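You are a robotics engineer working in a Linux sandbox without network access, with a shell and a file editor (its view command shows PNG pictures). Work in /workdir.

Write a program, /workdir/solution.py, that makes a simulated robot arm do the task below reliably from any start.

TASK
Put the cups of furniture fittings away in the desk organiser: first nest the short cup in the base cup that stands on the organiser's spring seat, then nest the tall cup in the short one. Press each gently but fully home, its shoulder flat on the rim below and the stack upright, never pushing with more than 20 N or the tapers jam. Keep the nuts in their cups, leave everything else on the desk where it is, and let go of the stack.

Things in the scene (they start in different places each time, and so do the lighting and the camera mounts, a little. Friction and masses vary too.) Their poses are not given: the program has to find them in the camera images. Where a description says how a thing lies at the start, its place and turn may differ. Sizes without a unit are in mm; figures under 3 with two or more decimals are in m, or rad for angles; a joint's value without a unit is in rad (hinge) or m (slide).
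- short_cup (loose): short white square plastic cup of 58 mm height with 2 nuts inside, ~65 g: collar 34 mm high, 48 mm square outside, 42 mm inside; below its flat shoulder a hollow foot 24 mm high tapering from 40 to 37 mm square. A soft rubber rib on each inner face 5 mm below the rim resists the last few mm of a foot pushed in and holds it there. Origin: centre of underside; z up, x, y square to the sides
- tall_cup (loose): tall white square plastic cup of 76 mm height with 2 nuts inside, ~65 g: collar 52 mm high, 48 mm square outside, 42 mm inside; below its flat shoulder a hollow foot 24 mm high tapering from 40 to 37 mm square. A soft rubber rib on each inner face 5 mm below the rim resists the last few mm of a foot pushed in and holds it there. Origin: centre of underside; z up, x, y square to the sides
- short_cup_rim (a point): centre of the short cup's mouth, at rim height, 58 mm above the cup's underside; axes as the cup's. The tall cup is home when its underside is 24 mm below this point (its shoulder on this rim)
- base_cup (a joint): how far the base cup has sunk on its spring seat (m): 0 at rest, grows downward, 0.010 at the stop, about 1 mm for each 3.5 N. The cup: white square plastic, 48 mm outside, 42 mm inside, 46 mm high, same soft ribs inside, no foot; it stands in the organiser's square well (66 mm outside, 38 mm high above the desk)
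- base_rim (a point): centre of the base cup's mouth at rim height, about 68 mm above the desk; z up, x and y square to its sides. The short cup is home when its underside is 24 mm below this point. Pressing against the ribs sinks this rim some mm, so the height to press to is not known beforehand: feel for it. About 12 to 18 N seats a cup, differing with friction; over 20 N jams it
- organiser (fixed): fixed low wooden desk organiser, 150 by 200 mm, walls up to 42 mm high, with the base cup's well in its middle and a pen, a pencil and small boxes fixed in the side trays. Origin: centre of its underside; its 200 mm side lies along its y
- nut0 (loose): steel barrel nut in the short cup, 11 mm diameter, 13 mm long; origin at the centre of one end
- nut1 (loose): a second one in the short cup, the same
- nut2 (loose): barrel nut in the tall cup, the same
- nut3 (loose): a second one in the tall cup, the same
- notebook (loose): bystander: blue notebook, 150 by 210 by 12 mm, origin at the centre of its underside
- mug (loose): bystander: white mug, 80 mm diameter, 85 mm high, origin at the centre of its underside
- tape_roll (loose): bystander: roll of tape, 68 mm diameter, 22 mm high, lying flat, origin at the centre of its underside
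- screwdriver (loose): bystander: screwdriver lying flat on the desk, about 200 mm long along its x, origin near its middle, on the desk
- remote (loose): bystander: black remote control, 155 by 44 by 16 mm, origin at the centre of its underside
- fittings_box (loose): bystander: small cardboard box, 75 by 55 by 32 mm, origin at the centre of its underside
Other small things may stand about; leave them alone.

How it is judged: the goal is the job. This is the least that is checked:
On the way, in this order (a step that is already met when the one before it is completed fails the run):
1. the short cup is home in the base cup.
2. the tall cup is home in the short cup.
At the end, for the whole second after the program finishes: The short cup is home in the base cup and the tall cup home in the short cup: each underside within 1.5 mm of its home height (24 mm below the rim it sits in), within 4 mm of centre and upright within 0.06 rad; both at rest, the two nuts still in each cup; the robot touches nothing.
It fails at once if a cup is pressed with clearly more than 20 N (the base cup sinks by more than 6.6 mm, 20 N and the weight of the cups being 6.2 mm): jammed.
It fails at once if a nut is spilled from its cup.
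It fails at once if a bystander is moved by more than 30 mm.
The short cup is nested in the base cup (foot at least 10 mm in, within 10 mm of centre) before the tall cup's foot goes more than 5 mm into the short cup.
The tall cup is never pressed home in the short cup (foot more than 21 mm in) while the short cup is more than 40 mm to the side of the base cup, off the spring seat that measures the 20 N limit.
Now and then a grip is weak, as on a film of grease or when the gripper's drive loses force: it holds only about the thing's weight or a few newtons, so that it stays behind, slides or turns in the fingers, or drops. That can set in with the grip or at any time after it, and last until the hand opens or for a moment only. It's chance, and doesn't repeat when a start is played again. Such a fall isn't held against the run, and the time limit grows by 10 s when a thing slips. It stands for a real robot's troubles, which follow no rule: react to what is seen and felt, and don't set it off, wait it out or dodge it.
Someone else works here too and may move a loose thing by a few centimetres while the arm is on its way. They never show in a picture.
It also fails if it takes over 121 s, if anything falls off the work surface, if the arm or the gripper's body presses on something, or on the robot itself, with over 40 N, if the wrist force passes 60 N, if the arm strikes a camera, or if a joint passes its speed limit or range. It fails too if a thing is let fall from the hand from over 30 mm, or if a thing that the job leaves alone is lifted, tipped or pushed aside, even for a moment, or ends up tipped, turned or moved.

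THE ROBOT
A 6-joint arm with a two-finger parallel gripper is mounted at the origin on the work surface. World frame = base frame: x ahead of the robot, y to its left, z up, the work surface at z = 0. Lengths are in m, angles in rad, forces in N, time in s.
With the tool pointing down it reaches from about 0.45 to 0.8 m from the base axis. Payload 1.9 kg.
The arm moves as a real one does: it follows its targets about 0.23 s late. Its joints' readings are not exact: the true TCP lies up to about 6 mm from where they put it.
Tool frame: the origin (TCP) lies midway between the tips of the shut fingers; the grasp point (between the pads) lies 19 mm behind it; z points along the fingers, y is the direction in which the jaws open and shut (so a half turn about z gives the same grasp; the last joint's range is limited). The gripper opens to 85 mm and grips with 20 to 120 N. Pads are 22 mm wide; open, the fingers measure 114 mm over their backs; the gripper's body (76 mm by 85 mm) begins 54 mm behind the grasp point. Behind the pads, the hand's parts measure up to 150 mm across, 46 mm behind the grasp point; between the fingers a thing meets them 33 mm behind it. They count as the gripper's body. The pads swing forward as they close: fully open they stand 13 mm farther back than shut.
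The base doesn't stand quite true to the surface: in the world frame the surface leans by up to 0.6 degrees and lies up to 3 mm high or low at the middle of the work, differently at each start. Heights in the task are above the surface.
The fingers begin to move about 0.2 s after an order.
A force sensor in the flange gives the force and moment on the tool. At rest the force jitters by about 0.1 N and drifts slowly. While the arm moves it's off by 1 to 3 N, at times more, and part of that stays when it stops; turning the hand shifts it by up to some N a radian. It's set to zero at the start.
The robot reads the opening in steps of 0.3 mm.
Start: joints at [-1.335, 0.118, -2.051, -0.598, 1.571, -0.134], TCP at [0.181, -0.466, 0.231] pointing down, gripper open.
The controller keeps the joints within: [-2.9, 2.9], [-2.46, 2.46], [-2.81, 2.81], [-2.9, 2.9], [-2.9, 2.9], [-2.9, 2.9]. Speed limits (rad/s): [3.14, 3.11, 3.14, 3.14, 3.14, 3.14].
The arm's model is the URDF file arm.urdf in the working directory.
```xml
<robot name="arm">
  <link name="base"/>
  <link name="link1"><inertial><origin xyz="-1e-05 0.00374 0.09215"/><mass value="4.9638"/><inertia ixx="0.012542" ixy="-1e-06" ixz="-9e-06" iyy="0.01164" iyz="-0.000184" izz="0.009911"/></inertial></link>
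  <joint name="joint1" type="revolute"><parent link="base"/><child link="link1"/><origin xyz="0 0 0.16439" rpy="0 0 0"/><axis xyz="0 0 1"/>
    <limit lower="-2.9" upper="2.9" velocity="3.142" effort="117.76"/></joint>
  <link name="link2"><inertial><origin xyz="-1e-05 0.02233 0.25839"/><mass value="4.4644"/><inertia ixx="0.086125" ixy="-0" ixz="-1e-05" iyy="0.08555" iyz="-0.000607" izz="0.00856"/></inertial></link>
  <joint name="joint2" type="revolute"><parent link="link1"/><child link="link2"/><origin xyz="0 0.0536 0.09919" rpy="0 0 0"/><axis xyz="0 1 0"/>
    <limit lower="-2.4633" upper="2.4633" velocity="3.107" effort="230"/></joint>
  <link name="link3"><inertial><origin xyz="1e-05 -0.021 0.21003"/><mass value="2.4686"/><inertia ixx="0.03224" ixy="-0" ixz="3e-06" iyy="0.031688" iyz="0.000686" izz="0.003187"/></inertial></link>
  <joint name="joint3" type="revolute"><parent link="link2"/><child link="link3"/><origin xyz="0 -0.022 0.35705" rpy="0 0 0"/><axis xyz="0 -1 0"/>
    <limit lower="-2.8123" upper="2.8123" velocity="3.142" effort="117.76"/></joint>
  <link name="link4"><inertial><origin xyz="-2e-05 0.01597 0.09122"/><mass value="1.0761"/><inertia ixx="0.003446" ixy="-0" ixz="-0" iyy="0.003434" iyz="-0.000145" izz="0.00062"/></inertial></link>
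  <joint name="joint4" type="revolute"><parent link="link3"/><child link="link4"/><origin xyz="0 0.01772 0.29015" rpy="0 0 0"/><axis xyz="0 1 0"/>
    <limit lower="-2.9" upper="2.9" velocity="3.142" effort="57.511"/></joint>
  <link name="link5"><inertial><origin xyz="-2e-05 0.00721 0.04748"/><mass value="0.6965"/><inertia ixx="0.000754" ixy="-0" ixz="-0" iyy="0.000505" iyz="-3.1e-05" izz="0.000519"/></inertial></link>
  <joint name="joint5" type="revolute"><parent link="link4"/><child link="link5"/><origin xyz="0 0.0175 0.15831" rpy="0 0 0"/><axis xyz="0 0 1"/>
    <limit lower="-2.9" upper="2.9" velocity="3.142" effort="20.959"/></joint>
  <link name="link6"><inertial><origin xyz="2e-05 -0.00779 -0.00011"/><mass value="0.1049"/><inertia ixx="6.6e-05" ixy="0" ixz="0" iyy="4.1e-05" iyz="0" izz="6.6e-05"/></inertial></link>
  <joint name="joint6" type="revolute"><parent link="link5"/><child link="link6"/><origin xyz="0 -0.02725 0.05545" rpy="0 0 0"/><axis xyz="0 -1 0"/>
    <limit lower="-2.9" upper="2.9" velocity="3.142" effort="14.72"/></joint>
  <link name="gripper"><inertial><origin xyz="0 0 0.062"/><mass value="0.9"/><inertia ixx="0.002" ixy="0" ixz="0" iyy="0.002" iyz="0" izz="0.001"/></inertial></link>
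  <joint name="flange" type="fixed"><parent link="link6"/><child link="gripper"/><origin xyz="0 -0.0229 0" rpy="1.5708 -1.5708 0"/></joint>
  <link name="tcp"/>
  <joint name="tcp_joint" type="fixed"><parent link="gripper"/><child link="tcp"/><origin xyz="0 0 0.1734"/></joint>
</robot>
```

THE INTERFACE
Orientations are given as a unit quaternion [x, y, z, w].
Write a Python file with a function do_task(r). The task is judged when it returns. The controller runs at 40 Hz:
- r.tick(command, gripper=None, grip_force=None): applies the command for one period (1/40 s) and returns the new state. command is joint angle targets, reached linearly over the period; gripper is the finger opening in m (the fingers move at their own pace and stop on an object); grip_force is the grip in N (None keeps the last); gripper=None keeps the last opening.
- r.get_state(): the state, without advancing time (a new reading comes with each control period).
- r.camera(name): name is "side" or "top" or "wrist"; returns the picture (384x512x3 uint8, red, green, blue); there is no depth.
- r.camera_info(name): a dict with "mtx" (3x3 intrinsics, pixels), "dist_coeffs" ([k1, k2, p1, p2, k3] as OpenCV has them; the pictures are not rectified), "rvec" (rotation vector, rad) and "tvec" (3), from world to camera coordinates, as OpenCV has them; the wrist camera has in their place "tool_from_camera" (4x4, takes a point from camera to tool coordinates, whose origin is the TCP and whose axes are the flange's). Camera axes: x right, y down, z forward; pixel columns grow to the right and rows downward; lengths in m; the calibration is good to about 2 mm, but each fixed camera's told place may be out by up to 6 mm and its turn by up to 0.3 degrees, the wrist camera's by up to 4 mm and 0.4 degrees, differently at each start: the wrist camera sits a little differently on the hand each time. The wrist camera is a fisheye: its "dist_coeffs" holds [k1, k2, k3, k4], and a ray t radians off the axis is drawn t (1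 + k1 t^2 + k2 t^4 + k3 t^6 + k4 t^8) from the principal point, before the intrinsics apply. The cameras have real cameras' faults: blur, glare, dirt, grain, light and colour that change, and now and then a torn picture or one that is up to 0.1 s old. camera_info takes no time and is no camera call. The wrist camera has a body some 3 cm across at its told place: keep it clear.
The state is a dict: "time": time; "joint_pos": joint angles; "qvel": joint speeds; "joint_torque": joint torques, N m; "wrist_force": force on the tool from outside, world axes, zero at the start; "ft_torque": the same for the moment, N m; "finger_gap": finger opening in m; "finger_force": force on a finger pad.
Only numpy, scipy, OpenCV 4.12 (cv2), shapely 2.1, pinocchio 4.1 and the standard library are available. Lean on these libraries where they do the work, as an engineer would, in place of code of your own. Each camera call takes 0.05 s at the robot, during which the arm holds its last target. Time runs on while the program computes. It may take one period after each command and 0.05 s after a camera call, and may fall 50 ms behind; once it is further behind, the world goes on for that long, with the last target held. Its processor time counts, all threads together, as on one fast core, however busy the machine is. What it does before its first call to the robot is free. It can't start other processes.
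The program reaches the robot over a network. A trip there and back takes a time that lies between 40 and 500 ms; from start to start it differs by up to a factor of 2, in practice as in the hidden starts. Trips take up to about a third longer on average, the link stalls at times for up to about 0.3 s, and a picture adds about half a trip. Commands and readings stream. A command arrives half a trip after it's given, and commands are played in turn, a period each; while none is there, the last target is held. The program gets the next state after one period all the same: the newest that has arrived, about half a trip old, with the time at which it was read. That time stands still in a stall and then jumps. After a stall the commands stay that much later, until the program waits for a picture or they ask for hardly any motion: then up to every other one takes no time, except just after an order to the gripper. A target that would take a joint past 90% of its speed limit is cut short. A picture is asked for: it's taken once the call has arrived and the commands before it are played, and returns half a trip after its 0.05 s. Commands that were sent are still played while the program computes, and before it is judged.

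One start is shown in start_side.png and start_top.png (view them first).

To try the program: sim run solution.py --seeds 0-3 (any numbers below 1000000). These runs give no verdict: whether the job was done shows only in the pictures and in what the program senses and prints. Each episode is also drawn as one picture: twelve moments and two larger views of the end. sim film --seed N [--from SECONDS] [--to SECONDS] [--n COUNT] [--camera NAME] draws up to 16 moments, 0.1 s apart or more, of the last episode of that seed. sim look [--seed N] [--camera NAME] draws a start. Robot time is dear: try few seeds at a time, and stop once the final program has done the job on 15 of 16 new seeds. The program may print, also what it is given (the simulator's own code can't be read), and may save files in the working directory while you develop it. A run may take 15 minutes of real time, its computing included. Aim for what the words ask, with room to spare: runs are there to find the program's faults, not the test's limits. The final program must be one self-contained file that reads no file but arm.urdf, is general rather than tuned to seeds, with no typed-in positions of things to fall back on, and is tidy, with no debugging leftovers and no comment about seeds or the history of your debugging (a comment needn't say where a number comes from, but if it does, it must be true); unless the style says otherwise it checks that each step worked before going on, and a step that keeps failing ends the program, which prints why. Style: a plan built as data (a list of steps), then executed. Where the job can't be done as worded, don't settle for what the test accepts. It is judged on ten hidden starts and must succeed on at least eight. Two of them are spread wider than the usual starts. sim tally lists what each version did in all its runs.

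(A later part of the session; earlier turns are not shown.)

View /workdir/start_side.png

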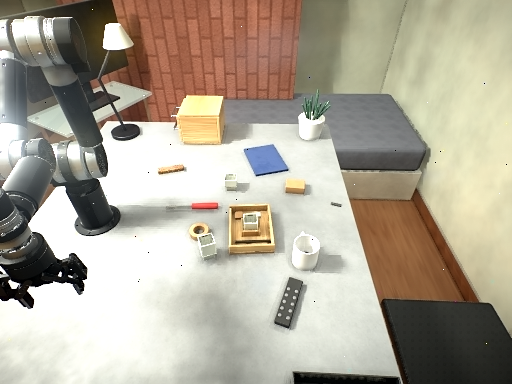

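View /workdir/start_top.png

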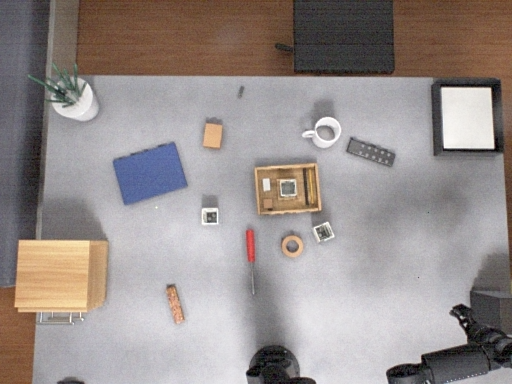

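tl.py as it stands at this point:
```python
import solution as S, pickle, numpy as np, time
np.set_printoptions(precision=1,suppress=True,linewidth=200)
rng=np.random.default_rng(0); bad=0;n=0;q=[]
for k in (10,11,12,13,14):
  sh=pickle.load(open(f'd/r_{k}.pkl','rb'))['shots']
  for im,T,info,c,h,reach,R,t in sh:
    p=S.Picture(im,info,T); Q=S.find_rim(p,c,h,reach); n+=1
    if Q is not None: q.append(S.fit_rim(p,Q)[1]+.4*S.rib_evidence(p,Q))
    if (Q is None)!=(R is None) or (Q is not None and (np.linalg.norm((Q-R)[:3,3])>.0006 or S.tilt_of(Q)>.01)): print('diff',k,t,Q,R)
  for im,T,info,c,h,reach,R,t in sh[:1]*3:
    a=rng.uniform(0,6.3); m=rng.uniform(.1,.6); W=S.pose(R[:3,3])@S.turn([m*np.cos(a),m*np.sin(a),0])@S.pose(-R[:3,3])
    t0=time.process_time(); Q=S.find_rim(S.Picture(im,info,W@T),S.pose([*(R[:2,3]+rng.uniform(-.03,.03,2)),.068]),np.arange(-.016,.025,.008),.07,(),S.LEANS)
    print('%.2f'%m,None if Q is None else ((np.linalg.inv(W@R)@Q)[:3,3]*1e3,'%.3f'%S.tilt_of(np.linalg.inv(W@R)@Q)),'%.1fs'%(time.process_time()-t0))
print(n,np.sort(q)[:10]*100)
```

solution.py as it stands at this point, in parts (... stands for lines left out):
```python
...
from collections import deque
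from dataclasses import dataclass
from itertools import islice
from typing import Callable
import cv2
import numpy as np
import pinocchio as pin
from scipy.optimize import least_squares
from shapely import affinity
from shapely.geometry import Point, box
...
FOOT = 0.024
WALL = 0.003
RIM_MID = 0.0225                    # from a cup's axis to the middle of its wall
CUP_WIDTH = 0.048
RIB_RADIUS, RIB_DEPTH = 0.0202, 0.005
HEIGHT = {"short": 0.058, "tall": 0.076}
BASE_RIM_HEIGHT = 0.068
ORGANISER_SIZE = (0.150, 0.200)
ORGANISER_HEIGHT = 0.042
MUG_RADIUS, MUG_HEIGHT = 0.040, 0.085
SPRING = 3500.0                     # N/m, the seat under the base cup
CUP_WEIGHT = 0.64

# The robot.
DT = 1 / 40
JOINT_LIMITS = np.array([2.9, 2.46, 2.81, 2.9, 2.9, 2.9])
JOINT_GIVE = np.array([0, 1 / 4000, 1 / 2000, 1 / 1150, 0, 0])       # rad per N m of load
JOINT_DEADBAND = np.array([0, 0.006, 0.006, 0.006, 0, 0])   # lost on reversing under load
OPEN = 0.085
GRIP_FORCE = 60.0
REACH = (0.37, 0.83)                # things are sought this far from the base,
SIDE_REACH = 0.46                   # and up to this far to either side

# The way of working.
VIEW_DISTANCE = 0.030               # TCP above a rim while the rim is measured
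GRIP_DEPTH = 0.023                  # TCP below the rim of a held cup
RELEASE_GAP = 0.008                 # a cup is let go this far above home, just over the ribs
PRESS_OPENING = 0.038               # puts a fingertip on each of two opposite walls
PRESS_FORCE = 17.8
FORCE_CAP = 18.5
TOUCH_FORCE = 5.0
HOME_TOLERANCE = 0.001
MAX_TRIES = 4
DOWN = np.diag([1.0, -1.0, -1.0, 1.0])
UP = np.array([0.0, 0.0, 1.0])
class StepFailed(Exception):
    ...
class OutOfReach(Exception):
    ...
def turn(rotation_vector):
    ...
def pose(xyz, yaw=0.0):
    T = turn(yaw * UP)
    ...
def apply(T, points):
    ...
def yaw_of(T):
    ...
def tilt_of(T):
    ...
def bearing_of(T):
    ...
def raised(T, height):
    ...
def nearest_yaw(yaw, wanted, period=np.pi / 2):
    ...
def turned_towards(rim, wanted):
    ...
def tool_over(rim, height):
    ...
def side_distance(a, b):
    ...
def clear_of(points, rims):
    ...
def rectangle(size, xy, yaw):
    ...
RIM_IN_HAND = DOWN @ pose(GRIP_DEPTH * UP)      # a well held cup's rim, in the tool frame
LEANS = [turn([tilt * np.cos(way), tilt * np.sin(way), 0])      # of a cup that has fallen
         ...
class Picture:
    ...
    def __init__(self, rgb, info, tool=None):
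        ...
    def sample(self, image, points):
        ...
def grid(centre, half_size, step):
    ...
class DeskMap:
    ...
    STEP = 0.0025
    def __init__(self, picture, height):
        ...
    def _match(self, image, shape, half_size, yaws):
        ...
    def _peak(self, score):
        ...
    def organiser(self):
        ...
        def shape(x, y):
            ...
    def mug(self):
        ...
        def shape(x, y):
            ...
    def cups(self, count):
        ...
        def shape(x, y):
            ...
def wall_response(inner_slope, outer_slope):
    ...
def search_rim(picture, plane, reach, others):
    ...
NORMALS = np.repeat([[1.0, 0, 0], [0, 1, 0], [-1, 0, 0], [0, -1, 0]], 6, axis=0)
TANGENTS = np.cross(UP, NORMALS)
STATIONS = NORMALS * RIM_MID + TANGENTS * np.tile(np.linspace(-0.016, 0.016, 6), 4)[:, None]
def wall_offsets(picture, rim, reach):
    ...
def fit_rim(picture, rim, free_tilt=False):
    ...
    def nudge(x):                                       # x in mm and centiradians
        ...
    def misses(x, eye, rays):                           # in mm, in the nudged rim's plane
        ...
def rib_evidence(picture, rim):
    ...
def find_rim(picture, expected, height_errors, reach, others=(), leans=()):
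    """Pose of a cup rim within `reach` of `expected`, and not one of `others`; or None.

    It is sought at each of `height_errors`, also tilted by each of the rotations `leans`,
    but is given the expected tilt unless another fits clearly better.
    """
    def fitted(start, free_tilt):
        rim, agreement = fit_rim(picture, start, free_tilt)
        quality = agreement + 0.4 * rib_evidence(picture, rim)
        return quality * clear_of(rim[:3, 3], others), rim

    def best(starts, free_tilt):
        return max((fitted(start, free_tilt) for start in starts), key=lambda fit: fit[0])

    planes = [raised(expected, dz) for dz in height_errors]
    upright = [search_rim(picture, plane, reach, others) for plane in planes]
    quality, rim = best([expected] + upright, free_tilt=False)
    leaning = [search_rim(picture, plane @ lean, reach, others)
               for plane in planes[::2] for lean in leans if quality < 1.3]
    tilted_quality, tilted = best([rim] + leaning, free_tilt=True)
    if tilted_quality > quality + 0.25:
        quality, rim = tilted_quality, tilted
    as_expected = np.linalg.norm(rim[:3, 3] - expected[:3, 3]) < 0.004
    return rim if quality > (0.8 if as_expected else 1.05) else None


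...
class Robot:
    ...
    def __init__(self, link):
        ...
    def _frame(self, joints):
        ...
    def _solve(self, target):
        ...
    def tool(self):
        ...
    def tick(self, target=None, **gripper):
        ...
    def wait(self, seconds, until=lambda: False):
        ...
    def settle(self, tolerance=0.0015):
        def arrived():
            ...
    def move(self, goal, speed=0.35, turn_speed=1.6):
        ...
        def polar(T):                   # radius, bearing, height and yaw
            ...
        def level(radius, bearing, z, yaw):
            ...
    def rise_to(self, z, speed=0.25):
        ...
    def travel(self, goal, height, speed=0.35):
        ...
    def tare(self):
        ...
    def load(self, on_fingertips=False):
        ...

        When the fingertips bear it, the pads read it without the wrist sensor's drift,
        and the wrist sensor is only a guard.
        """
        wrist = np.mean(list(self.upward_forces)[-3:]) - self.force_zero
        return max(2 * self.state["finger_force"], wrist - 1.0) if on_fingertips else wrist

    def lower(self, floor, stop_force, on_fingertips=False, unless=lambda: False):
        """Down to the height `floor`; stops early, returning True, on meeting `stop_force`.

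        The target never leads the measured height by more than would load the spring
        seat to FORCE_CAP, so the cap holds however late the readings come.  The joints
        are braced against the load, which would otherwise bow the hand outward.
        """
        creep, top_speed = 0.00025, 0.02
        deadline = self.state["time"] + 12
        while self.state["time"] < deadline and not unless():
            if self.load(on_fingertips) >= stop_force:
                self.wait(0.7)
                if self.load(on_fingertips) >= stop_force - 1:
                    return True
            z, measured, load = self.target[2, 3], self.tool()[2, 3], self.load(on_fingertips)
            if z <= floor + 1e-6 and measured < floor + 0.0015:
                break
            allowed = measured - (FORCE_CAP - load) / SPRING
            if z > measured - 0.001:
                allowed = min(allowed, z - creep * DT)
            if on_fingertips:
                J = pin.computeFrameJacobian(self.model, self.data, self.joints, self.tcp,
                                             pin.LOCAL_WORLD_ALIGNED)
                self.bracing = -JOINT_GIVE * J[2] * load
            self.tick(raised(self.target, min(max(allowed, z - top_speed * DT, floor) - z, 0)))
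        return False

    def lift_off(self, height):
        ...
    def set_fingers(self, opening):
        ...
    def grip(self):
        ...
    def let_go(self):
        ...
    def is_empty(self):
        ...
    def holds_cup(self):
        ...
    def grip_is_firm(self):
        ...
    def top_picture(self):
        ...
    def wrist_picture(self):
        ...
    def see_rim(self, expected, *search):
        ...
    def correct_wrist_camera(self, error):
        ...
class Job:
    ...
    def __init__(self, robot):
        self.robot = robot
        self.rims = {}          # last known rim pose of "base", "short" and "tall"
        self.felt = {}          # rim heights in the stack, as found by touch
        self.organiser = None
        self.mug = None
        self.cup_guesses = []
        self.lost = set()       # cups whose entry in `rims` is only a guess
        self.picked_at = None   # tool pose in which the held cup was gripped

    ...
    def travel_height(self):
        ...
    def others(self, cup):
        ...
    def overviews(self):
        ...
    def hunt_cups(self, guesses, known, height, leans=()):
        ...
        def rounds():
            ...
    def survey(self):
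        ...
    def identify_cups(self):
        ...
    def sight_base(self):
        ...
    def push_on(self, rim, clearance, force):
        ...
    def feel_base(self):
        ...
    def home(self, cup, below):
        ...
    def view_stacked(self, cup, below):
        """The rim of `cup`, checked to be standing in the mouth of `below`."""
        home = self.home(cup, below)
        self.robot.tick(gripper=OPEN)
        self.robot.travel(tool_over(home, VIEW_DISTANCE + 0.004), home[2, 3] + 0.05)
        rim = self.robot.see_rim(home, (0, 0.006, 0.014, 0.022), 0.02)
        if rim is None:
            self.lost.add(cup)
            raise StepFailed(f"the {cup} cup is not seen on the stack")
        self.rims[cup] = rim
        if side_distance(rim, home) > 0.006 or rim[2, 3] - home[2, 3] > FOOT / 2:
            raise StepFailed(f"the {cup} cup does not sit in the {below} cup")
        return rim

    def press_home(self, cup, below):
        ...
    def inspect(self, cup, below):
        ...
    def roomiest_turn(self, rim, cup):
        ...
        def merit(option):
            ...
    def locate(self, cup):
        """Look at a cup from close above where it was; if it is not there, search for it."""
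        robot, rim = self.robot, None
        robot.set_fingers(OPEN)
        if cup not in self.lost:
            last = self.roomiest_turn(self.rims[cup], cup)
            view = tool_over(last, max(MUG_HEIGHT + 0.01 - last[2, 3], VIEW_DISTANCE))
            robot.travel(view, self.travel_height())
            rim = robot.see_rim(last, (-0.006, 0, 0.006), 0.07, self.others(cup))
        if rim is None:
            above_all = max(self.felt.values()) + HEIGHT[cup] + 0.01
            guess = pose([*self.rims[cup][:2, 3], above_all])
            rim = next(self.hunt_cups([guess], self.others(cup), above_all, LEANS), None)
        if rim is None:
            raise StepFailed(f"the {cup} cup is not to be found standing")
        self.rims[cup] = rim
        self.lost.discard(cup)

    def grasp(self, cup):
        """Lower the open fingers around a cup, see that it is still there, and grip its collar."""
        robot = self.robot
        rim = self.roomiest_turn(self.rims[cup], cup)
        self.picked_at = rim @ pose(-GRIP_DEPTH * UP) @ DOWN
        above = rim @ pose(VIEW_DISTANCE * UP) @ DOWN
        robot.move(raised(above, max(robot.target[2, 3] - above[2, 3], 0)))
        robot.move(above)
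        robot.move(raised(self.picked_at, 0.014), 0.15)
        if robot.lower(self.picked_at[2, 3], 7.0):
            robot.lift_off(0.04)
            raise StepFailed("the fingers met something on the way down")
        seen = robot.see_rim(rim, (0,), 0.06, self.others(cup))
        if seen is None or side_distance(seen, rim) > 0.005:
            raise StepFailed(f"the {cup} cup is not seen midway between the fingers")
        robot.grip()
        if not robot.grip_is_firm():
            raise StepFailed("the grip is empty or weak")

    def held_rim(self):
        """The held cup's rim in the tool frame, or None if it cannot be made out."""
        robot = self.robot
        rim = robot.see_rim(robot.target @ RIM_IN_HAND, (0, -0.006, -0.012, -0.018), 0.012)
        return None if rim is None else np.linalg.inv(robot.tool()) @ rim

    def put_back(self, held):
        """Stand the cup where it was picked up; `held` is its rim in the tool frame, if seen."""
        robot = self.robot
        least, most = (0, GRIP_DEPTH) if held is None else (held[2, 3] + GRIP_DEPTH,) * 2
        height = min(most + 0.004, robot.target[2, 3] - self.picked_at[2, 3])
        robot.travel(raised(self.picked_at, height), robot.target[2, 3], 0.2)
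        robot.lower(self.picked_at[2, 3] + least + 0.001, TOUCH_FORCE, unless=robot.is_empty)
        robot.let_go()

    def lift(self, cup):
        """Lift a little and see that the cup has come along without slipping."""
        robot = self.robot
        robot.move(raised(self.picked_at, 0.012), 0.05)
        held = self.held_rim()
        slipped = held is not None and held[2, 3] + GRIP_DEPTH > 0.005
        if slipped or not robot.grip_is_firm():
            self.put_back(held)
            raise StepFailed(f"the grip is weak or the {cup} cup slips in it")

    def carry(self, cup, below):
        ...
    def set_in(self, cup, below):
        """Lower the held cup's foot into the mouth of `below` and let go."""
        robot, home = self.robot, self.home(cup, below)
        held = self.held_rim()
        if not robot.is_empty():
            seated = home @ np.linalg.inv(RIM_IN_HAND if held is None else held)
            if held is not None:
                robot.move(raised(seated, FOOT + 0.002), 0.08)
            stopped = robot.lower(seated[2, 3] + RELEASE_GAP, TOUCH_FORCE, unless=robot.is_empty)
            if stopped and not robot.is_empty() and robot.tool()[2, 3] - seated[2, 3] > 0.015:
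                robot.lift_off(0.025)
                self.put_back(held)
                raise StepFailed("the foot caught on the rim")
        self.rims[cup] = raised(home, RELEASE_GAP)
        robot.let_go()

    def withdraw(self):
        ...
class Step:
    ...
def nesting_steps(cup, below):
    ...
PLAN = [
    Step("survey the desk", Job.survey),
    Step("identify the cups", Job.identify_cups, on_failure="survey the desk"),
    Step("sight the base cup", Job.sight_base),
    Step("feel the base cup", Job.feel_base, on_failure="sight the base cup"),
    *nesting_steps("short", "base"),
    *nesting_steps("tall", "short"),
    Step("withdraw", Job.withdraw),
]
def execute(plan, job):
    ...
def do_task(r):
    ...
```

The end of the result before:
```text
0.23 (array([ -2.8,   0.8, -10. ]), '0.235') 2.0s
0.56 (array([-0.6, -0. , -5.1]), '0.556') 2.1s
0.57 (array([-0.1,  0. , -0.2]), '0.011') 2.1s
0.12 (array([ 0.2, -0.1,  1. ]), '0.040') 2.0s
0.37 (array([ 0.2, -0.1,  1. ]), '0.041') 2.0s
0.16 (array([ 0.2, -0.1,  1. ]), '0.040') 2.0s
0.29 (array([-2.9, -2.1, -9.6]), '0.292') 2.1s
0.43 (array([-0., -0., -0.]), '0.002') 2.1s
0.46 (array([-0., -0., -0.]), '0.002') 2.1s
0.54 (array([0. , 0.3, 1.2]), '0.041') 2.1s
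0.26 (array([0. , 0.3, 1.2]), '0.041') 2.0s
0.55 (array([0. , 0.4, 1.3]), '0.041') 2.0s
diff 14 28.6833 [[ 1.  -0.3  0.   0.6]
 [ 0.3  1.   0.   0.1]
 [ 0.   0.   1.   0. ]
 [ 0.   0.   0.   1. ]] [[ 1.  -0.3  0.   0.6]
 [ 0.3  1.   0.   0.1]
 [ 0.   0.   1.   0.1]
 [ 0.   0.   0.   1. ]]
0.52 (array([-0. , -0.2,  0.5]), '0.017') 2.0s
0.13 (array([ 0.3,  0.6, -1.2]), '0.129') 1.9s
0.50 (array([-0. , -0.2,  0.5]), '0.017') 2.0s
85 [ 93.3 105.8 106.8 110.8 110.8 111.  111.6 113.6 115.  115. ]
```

```bash
cd /workdir; python3 - <<'E'
s=open('solution.py').read()
def rep(a,b,n=1):
    global s
    assert s.count(a)==n,(s.count(a),a); s=s.replace(a,b)
rep("""               for plane in planes[::2] for lean in leans if quality < 1.3]""","""               for plane in planes[::2] for lean in leans]""")
rep("if tilted_quality > quality + 0.25:","if tilted_quality > quality + (0.1 if leans else 0.25):")
rep("""        self.picked_at = None   # tool pose in which the held cup was gripped
""","""        self.stands = {}        # rim pose of each cup where it first stood to be gripped
""")
rep("""        self.picked_at = rim @ pose(-GRIP_DEPTH * UP) @ DOWN
        above = rim @ pose(VIEW_DISTANCE * UP) @ DOWN
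""","""        gripping = rim @ np.linalg.inv(RIM_IN_HAND)
        above = rim @ pose(VIEW_DISTANCE * UP) @ DOWN
""")
rep("""        robot.move(raised(self.picked_at, 0.014), 0.15)
        if robot.lower(self.picked_at[2, 3], 7.0):""","""        robot.move(raised(gripping, 0.014), 0.15)
        if robot.lower(gripping[2, 3], 7.0):""")
rep("""        robot.grip()
        if not robot.grip_is_firm():
""","""        self.rims[cup] = rim
        self.stands.setdefault(cup, rim)
        robot.grip()
        if not robot.grip_is_firm():
""")
i=s.index("    def put_back"); j=s.index("    def lift(")
s=s[:i]+'''    def put_down(self, rim, held):
        """Stand the held cup at the pose `rim`; `held` is its rim in the tool frame, if seen."""
        robot, standing = self.robot, rim @ np.linalg.inv(RIM_IN_HAND)
        least_slip, most_slip = (0, GRIP_DEPTH) if held is None else (held[2, 3] + GRIP_DEPTH,) * 2
        height = min(most_slip + 0.004, robot.target[2, 3] - standing[2, 3])
        robot.travel(raised(standing, height), robot.target[2, 3], 0.2)
        robot.lower(standing[2, 3] + least_slip + 0.001, TOUCH_FORCE, unless=robot.is_empty)
        robot.let_go()

'''+s[j:]
rep("robot.move(raised(self.picked_at, 0.012), 0.05)","robot.move(raised(robot.target, 0.012), 0.05)")
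rep("""            self.put_back(held)
            raise StepFailed(f"the grip""","""            self.put_down(self.rims[cup], held)
            raise StepFailed(f"the grip""")
rep("""                self.put_back(held)
""","""                self.rims[cup] = self.stands[cup].copy()
                self.put_down(self.rims[cup], held)
""")
rep("self.stands.setdefault(cup, rim)","self.stands.setdefault(cup, rim.copy())")
open('solution.py','w').write(s)
E
python3 tl.py | tail -18; cat > hook.py <<'E'
st={"n":0}
def carry(job,cup,below):
    r=job.robot
    if st["n"]==0:
        st["n"]=1
        h=job.home(cup,below); above=S.tool_over(h,0.023); r.travel(above,above[2,3],0.2)
        o=job.organiser; d=o[:3,1]*0.062*(1 if o[1,1]<0 else -1)+o[:3,0]*0.008
        g=S.pose(d)@above; r.move(g,0.2); r.move(S.raised(g,-0.045),0.1); r.settle(); r.tare()
        r.lower(0.04,4.0); r.set_fingers(0.085); r.wait(0.3); r.move(S.raised(r.target,0.07)); 
        job.rims[cup][:2,3]=g[:2,3]; job.lost.add(cup); raise S.StepFailed("hook: left in tray")
    return S.Job.carry(job,cup,below)
S.PLAN[:]=[S.Step(p.name,carry,p.args,p.on_failure) if p.action is S.Job.carry else p for p in S.PLAN]
E
sim run dbg.py --seeds 39 | grep -v "cam err"
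```

```text
0.16 (array([ 0.2, -0.1,  1. ]), '0.040') 2.2s
0.29 (array([-0.2,  0.1, -0.7]), '0.014') 2.3s
0.43 (array([-0., -0., -0.]), '0.002') 2.3s
0.46 (array([-0., -0., -0.]), '0.002') 2.3s
0.54 (array([0. , 0.3, 1.2]), '0.041') 2.2s
0.26 (array([0. , 0.3, 1.2]), '0.041') 2.2s
0.55 (array([0. , 0.4, 1.3]), '0.041') 2.2s
diff 14 28.6833 [[ 1.  -0.3  0.   0.6]
 [ 0.3  1.   0.   0.1]
 [ 0.   0.   1.   0. ]
 [ 0.   0.   0.   1. ]] [[ 1.  -0.3  0.   0.6]
 [ 0.3  1.   0.   0.1]
 [ 0.   0.   1.   0.1]
 [ 0.   0.   0.   1. ]]
0.52 (array([-0. , -0.2,  0.5]), '0.017') 2.2s
0.13 (array([-0. , -0.2,  0.5]), '0.017') 2.2s
0.50 (array([-0. , -0.2,  0.5]), '0.017') 2.2s
85 [ 93.3 105.8 106.8 110.8 110.8 111.  111.6 113.6 115.  115. ]
seed 39: ran (83.01 s, 4.24 s of it while the program computed)
  peaks (forces smoothed over 0.04 s; joint_speed as a share of its limit): {'wrist_N': 56.66, 'joint_speed': 0.49}
  printed:
      0.0 s  survey the desk
      0.0 s  identify the cups
            q 1.00 1.00        rim (array([ 432.7 , -265.94,   69.5 ]), 83.5, 0.0, array([ 0.03, -1.87, 60.64]))
            q 1.00 1.00        rim (array([501.58, 207.91,  55.01]), 49.1, 0.0, array([ 3.44, -0.81, 75.  ]))
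      6.1 s  sight the base cup
            q 1.00 1.00        rim (array([464.79, -79.88,  62.8 ]), 79.9, 0.0, array([ 1.94, -3.35, 45.55]))
            q 1.00 1.00        rim (array([465.7 , -82.38,  63.38]), 80.1, 0.0, array([ 1.32,  2.14, 29.42]))
     11.3 s  feel the base cup
     15.1 s  locate the short cup
            q 1.00 1.00        rim (array([499.85, 206.49,  54.18]), 49.2, 0.0, array([-0.58,  2.47, 41.44]))
     19.0 s  grasp the short cup
            q 0.88 1.00        rim (array([500.6 , 206.31,  54.91]), 49.0, 0.0, array([  0.84,  -0.59, -23.8 ]))
     23.1 s  lift the short cup
            q 0.83 1.00        rim (array([500.32, 205.14,  67.05]), 49.2, 0.0, array([  1.22,   0.73, -24.09]))
     24.3 s  carry the short cup
      failed: hook: left in tray
     34.3 s  locate the short cup
            q 1.00 0.69        rim (array([ 445.03, -151.42,   71.77]), 79.8, 0.148, array([ 1.89, 10.8 , 58.75]))
     35.7 s  grasp the short cup
            q 0.88 0.93        rim (array([ 445.15, -151.37,   71.67]), 79.5, 0.148, array([  0.11,  -0.02, -22.76]))
     42.3 s  lift the short cup
            q 0.88 1.00        rim (array([ 444.57, -151.68,   82.6 ]), 79.6, 0.148, array([ -0.17,   0.55, -22.17]))
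     43.5 s  carry the short cup
     45.4 s  set the short cup in
            q 0.88 1.00        rim (array([463.62, -82.4 , 141.54]), 79.3, 0.0, array([ -0.28,   0.51, -21.95]))
     49.0 s  check that the short cup sits in the base cup
            q 0.92 1.00        rim (array([464.43, -81.62, 100.2 ]), 79.4, 0.0, array([ 0.59,  0.45, 29.88]))
     50.4 s  press the short cup home
      pressed with 18.4 N; -0.07 mm from home
     55.7 s  inspect the short cup
            q 0.92 1.00        rim (array([463.68, -81.87,  96.53]), 80.0, 0.0, array([-0.07,  0.2 , 33.47]))
      rim seen 0.4 mm off centre
     56.8 s  locate the tall cup
            q 1.00 1.00        rim (array([ 430.93, -265.51,   68.57]), 83.4, 0.0, array([-1.96, -0.3 , 30.49]))
     59.6 s  grasp the tall cup
            q 0.88 1.00        rim (array([ 431.26, -265.76,   68.47]), 83.6, 0.0, array([  0.36,   0.18, -22.78]))
     63.4 s  lift the tall cup
            q 1.00 1.00        rim (array([ 430.82, -265.47,   79.69]), 83.8, 0.0, array([  0.61,   0.4 , -22.88]))
     64.6 s  carry the tall cup
     67.3 s  set the tall cup in
            q 0.88 1.00        rim (array([464.09, -82.72, 193.92]), 80.3, 0.0, array([  0.54,   0.49, -22.79]))
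     70.9 s  check that the tall cup sits in the short cup
            q 0.96 1.00        rim (array([463.35, -81.36, 151.39]), 79.6, 0.0, array([-0.31,  0.01, 30.58]))
     72.5 s  press the tall cup home
      pressed with 18.1 N; -0.13 mm from home
     79.5 s  inspect the tall cup
            q 0.92 1.00        rim (array([463.17, -81.8 , 147.28]), 79.9, 0.0, array([-0.37,  0.07, 34.48]))
      rim seen 0.5 mm off centre
     80.7 s  withdraw
    Done: both cups are home.
    d/r_15.pkl
seed 39 drawn, picture: /workdir/pics/film_16_39.png
1 run
```

```bash
cd /workdir; python3 show.py d/r_15.pkl; python3 -c "
import pickle,numpy as np
np.set_printoptions(precision=1,suppress=True,linewidth=200)
L=pickle.load(open('d/r_15.pkl','rb'))['log']
F=np.array([np.linalg.norm(l[2]['wrist_force']) for l in L]); i=F.argmax()
for l in L[i-24:i+30:3]: print(l[2]['time'],l[0]*1e3,l[1]*1e3,l[2]['wrist_force'],l[2]['finger_gap'],l[2]['finger_force'])
"
```

View /workdir/m.png

```text
33.6083 [ 443.2 -140.6   45.4] [ 441.  -150.5   46.6] [ -6.6 -32.   -7.6] 0.084677 16.495668310672045
33.675 [ 443.2 -140.6   45.4] [ 441.  -150.5   46.6] [ -6.8 -32.1  -7.4] 0.084677 16.495427079498768
33.7583 [ 443.2 -140.6   48.4] [ 441.  -150.5   46.6] [ -6.6 -31.9  -7.3] 0.084677 16.497402023524046
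33.825 [ 443.2 -140.6   56.4] [ 441.  -150.5   46.6] [ -6.6 -32.1  -7.4] 0.084677 16.497399788349867
33.9083 [ 443.2 -140.6   67.6] [ 441.  -150.5   46.6] [ -6.7 -32.2  -7.4] 0.084677 16.497574914246798
33.9917 [ 443.2 -140.6   80.4] [ 441.  -150.5   46.6] [ -6.5 -32.1  -7.4] 0.084677 16.496425196528435
34.0667 [ 443.2 -140.6   93.3] [ 440.7 -150.4   46.6] [  1.4 -35.7  -7.1] 0.084677 17.562622781842947
34.1333 [ 443.2 -140.6  104.5] [ 439.8 -150.    47.6] [ 11.6 -40.9 -31. ] 0.084677 19.10110205411911
34.175 [ 443.2 -140.6  112.4] [ 438.5 -149.6   48.9] [  7.7 -43.  -37.3] 0.084677 20.4293292760849
34.275 [ 443.2 -140.6  115.4] [ 438.7 -144.4   58. ] [-1.2  3.  -1.1] 0.08497 0.0
34.3667 [ 443.2 -140.6  116.8] [ 439.9 -142.4   72.1] [-2.6  1.6 -0.2] 0.08497 0.0
34.4167 [ 443.2 -140.6  122. ] [ 440.3 -142.5   80.2] [-2.6  0.8 -0. ] 0.08497 0.0
34.5 [ 443.2 -140.6  127.9] [ 441.  -142.7   92.8] [-1.5 -0.4 -0.3] 0.08497 0.0
34.5917 [ 443.2 -140.6  130.6] [ 441.5 -142.8  103.6] [-2.3  0.6 -0. ] 0.08497 0.0
34.6667 [ 443.2 -140.6  130.6] [ 441.4 -142.8  108.7] [-1.8  0.   0.1] 0.08497 0.0
34.7333 [ 443.2 -140.6  130.6] [ 441.  -142.3  112. ] [-1.8  0.1 -0.6] 0.08497 0.0
34.8 [ 443.2 -140.6  130.6] [ 441.2 -141.8  116.3] [-1.9  0.  -0.7] 0.08497 0.0
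34.875 [ 443.2 -140.6  130.6] [ 441.7 -141.7  121.6] [-1.6 -0.1  0.4] 0.08497 0.0
```

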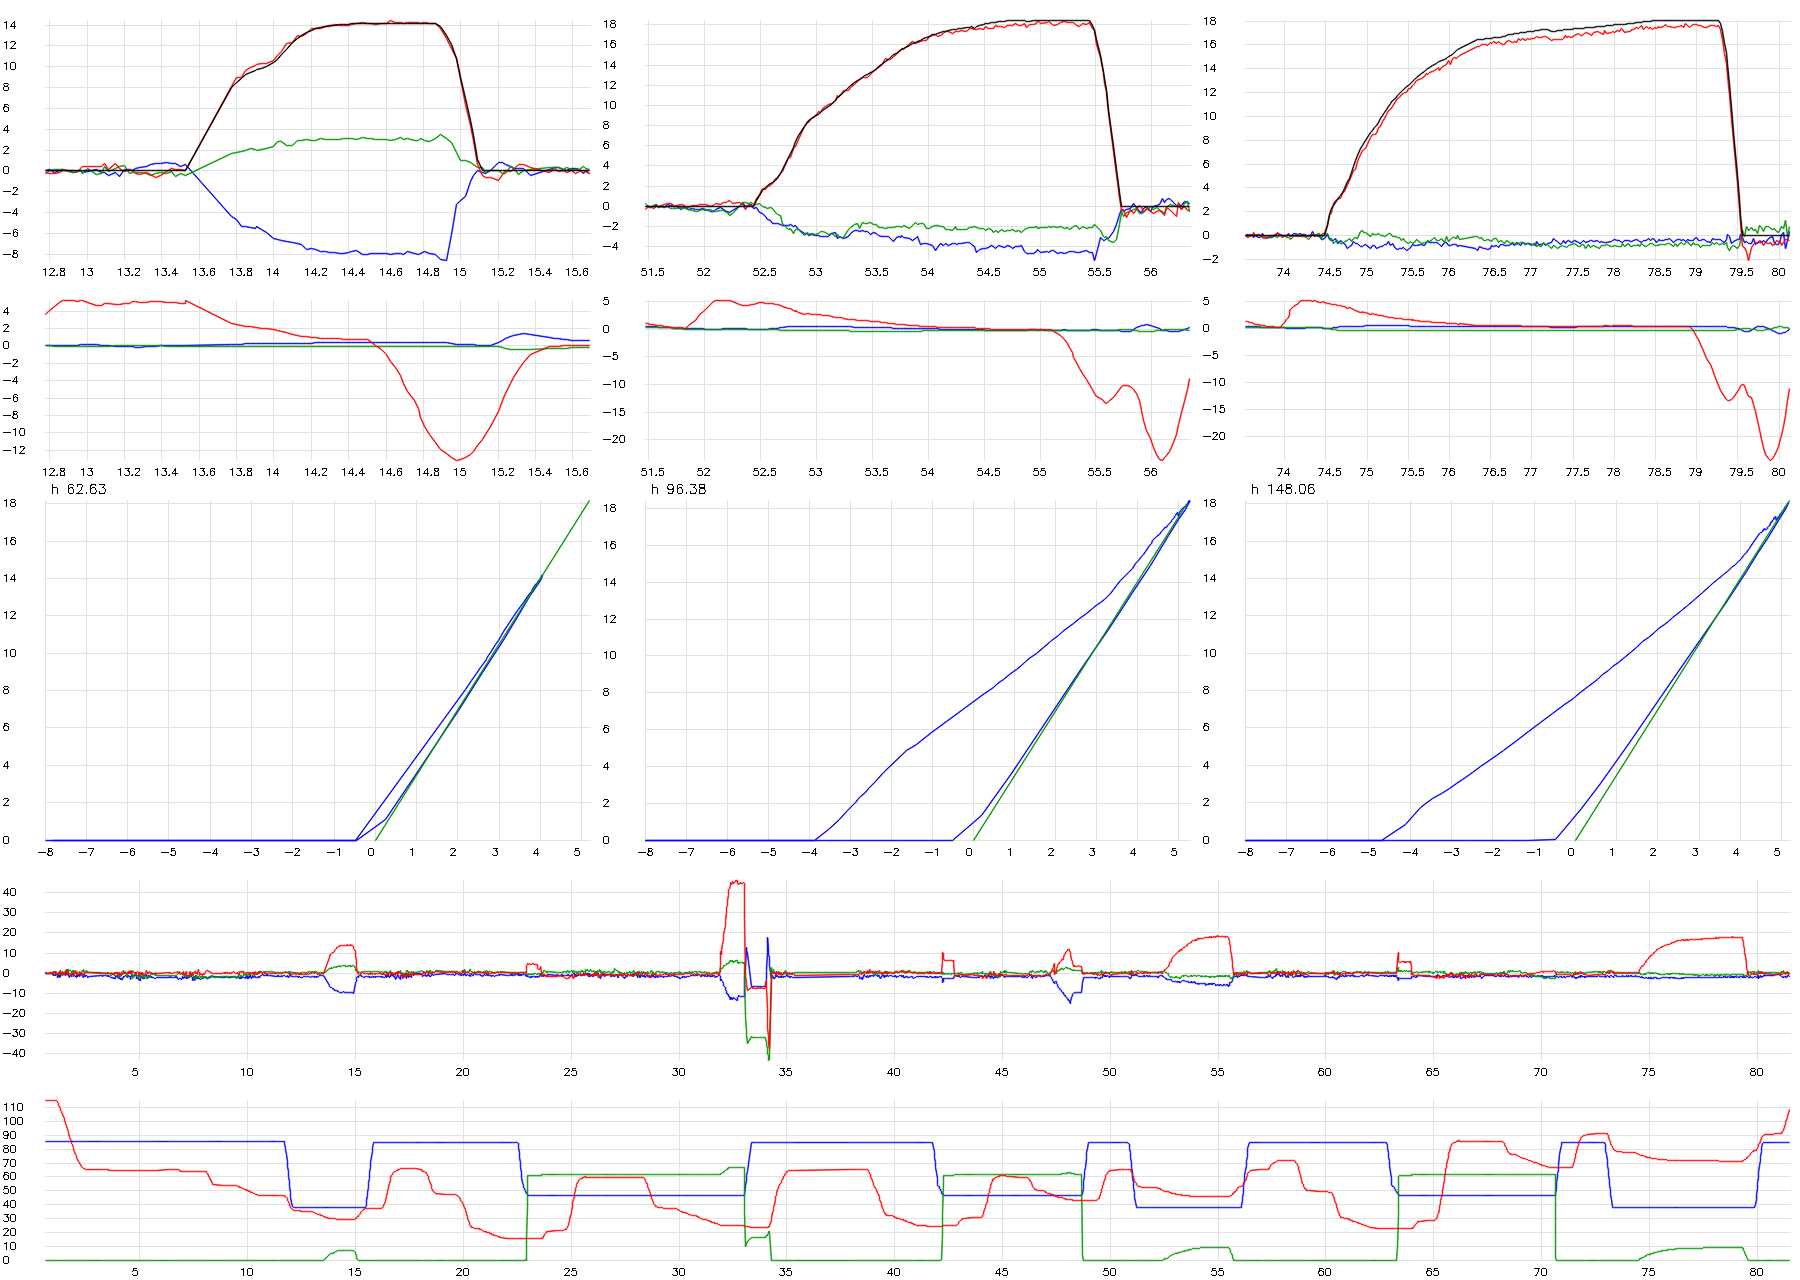

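```bash
cd /workdir; python3 - <<'E'
s=open('solution.py').read()
def rep(a,b,n=1):
    global s
    assert s.count(a)==n,(s.count(a),a); s=s.replace(a,b)
rep("def lower(self, floor, stop_force, on_fingertips=False, unless=lambda: False):","def lower(self, floor, stop_force, stiffness=SPRING, on_fingertips=False, unless=lambda: False):")
rep("""        The target never leads the measured height by more than would load the spring
        seat to FORCE_CAP, so the cap holds however late the readings come.  The joints
        are braced against the load, which would otherwise bow the hand outward.
""","""        The target never leads the measured height by more than would load a spring of
        `stiffness` to FORCE_CAP, so the cap holds however late the readings come.  For a
        push with the fingertips the joints are braced, or the hand would bow outward.
""")
rep("(FORCE_CAP - load) / SPRING","(FORCE_CAP - load) / stiffness")
rep("robot.lower(gripping[2, 3], 7.0)","robot.lower(gripping[2, 3], 7.0, ARM_STIFFNESS)")
rep("robot.lower(standing[2, 3] + least_slip + 0.001, TOUCH_FORCE, unless=robot.is_empty)","robot.lower(standing[2, 3] + least_slip + 0.001, TOUCH_FORCE, ARM_STIFFNESS,\n                    unless=robot.is_empty)")
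rep("OPEN = 0.085\n","ARM_STIFFNESS = 5500.0              # N/m, roughly, pushing down on something rigid\nOPEN = 0.085\n")
open('solution.py','w').write(s)
E
cat > hook.py <<'E'
st={"short":0,"tall":0}
def set_in(job,cup,below):
    r=job.robot; st[cup]+=1
    if st[cup]==1 and cup=="short":
        h0=job.held_rim; job.held_rim=lambda: S.pose([0.006,0,0])@h0()
        try: return S.Job.set_in(job,cup,below)
        finally: del job.held_rim
    if st[cup]==1:
        h=job.home(cup,below); g=S.tool_over(h@S.pose([0.003,0,0],0.5),S.FOOT+0.001-S.GRIP_DEPTH)
        r.move(S.raised(g,0.01)); r.move(g,0.05); r.settle(); job.rims[cup]=S.raised(h,0.008); r.let_go(); return
    return S.Job.set_in(job,cup,below)
S.PLAN[:]=[S.Step(p.name,set_in,p.args,p.on_failure) if p.action is S.Job.set_in else p for p in S.PLAN]
E
sim run dbg.py --seeds 37 | grep -v "cam err"
cat > hook.py <<'E'
t0=rb.top_picture
def tp():
    p=t0(); p.rgb[:]=255; return p
rb.top_picture=tp
S.PLAN[:]=S.PLAN[:3]
E
sim run dbg.py --seeds 13; rm hook.py
```

```text
seed 37: ran (105.63 s, 2.51 s of it while the program computed)
  peaks (forces smoothed over 0.04 s; joint_speed as a share of its limit): {'wrist_N': 18.47, 'joint_speed': 0.49}
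  printed:
      0.0 s  survey the desk
      0.0 s  identify the cups
            q 1.00 0.97        rim (array([ 425.5 , -327.87,   52.83]), 7.8, 0.0, array([-4.35, -0.36, 77.24]))
            q 1.00 1.00        rim (array([547.33, 251.29,  65.42]), 3.3, 0.0, array([-2.83, -1.57, 64.61]))
      6.7 s  sight the base cup
            q 1.00 1.00        rim (array([609.96,  13.72,  58.63]), 9.9, 0.0, array([-1.71,  2.4 , 49.75]))
            q 1.00 1.00        rim (array([607.92,  14.85,  59.82]), 10.1, 0.0, array([-1.68, -2.45, 28.83]))
     11.9 s  feel the base cup
     15.5 s  locate the short cup
            q 1.00 0.95        rim (array([ 425.66, -329.76,   54.4 ]), 7.8, 0.0, array([-0.18,  1.82, 40.86]))
     19.9 s  grasp the short cup
            q 1.00 0.89        rim (array([ 425.98, -329.96,   55.06]), 7.7, 0.0, array([  0.39,   0.37, -23.68]))
     24.8 s  lift the short cup
            q 0.96 0.92        rim (array([ 425.81, -329.53,   66.37]), 7.7, 0.0, array([  0.22,  -0.16, -23.24]))
     25.9 s  carry the short cup
     30.1 s  set the short cup in
            q 0.88 1.00        rim (array([608.63,  13.12, 141.6 ]), 9.7, 0.0, array([  0.31,  -0.04, -23.35]))
      failed: the foot caught on the rim
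     38.8 s  locate the short cup
            q 1.00 0.93        rim (array([ 426.01, -329.54,   55.04]), 7.6, 0.0, array([ 0.44, -0.09, 39.8 ]))
     40.5 s  grasp the short cup
            q 1.00 0.84        rim (array([ 426.02, -329.64,   54.9 ]), 7.6, 0.0, array([  0.02,   0.22, -22.86]))
     45.3 s  lift the short cup
            q 0.96 0.90        rim (array([ 425.94, -329.34,   66.41]), 7.6, 0.0, array([ -0.07,  -0.16, -22.57]))
     46.5 s  carry the short cup
     50.8 s  set the short cup in
            q 0.88 1.00        rim (array([608.35,  13.05, 140.96]), 9.7, 0.0, array([  0.02,  -0.05, -22.7 ]))
     54.5 s  check that the short cup sits in the base cup
            q 1.00 1.00        rim (array([608.78,  13.48,  99.72]), 10.1, 0.0, array([ 0.54, -0.15, 29.35]))
     56.1 s  press the short cup home
      pressed with 18.1 N; +0.25 mm from home
     62.8 s  inspect the short cup
            q 1.00 0.97        rim (array([608.98,  13.33,  96.56]), 10.2, 0.0, array([ 0.7 ,  0.29, 32.32]))
      rim seen 0.6 mm off centre
     64.0 s  locate the tall cup
            q 1.00 1.00        rim (array([547.61, 249.54,  67.03]), 3.4, 0.0, array([ 0.1 ,  1.79, 30.22]))
     67.0 s  grasp the tall cup
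            q 1.00 1.00        rim (array([547.58, 249.77,  66.77]), 3.1, 0.0, array([  0.01,  -0.25, -22.7 ]))
     71.6 s  lift the tall cup
            q 0.88 1.00        rim (array([546.95, 249.44,  77.75]), 3.2, 0.0, array([ -0.09,  -0.1 , -22.37]))
     72.8 s  carry the tall cup
     76.0 s  set the tall cup in
     77.9 s  check that the tall cup sits in the short cup
            q 1.00 0.88        rim (array([613.1 ,  12.5 , 171.86]), 38.7, 0.0, array([3.88, 2.14, 9.4 ]))
      failed: the tall cup does not sit in the short cup
     79.9 s  locate the tall cup
            q 1.00 1.00        rim (array([613.31,  12.59, 172.05]), 39.1, 0.0, array([ 0.21,  0.06, 29.96]))
     81.9 s  grasp the tall cup
            q 1.00 1.00        rim (array([613.31,  12.41, 171.59]), 38.8, 0.0, array([ -0.05,   0.05, -22.46]))
     86.6 s  lift the tall cup
            q 1.00 1.00        rim (array([612.92,  12.53, 182.69]), 38.8, 0.0, array([ -0.2 ,  -0.2 , -21.97]))
     87.8 s  carry the tall cup
     89.2 s  set the tall cup in
            q 0.88 1.00        rim (array([608.94,  12.86, 192.55]), 9.9, 0.0, array([ -0.11,  -0.01, -22.04]))
     92.9 s  check that the tall cup sits in the short cup
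            q 1.00 1.00        rim (array([608.9 ,  13.27, 152.09]), 10.3, 0.0, array([-0.04,  0.14, 29.03]))
     94.5 s  press the tall cup home
      pressed with 18.1 N; +0.26 mm from home
    102.0 s  inspect the tall cup
            q 1.00 1.00        rim (array([609.14,  13.32, 148.83]), 10.3, 0.0, array([ 0.23,  0.14, 32.16]))
      rim seen 0.2 mm off centre
    103.2 s  withdraw
    Done: both cups are home.
    d/r_16.pkl
seed 37 drawn, picture: /workdir/pics/film_17_37.png
1 run
seed 13: ran (82.33 s, 6.09 s of it while the program computed)
  peaks (forces smoothed over 0.04 s; joint_speed as a share of its limit): {'wrist_N': 1.4, 'joint_speed': 0.23}
  printed:
      0.0 s  survey the desk
      4.7 s  identify the cups
            q 1.00 0.96        rim (array([ 532.18, -311.53,   53.99]), 9.8, 0.0, array([-44.47,  28.58,  76.09]))
            rim None
            rim None
            rim None
            rim None
      failed: only 1 of the two cups found
     23.1 s  survey the desk
     26.1 s  identify the cups
            q 1.00 1.00        rim (array([ 532.03, -311.63,   53.64]), 9.7, 0.0, array([-44.3 ,  26.18,  76.44]))
            rim None
            rim None
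      failed: only 1 of the two cups found
     41.5 s  survey the desk
     44.4 s  identify the cups
            q 1.00 1.00        rim (array([ 532.03, -311.61,   53.68]), 9.7, 0.0, array([-44.29,  26.15,  76.39]))
            rim None
            rim None
            rim None
            rim None
      failed: only 1 of the two cups found
     62.6 s  survey the desk
     65.4 s  identify the cups
            q 1.00 1.00        rim (array([ 532.01, -311.64,   53.62]), 9.7, 0.0, array([-44.32,  26.19,  76.45]))
            rim None
            rim None
    Giving up: 'identify the cups' failed 4 times; last: only 1 of the two cups found.
    d/r_17.pkl
seed 13 drawn, picture: /workdir/pics/film_18_13.png
1 run
```

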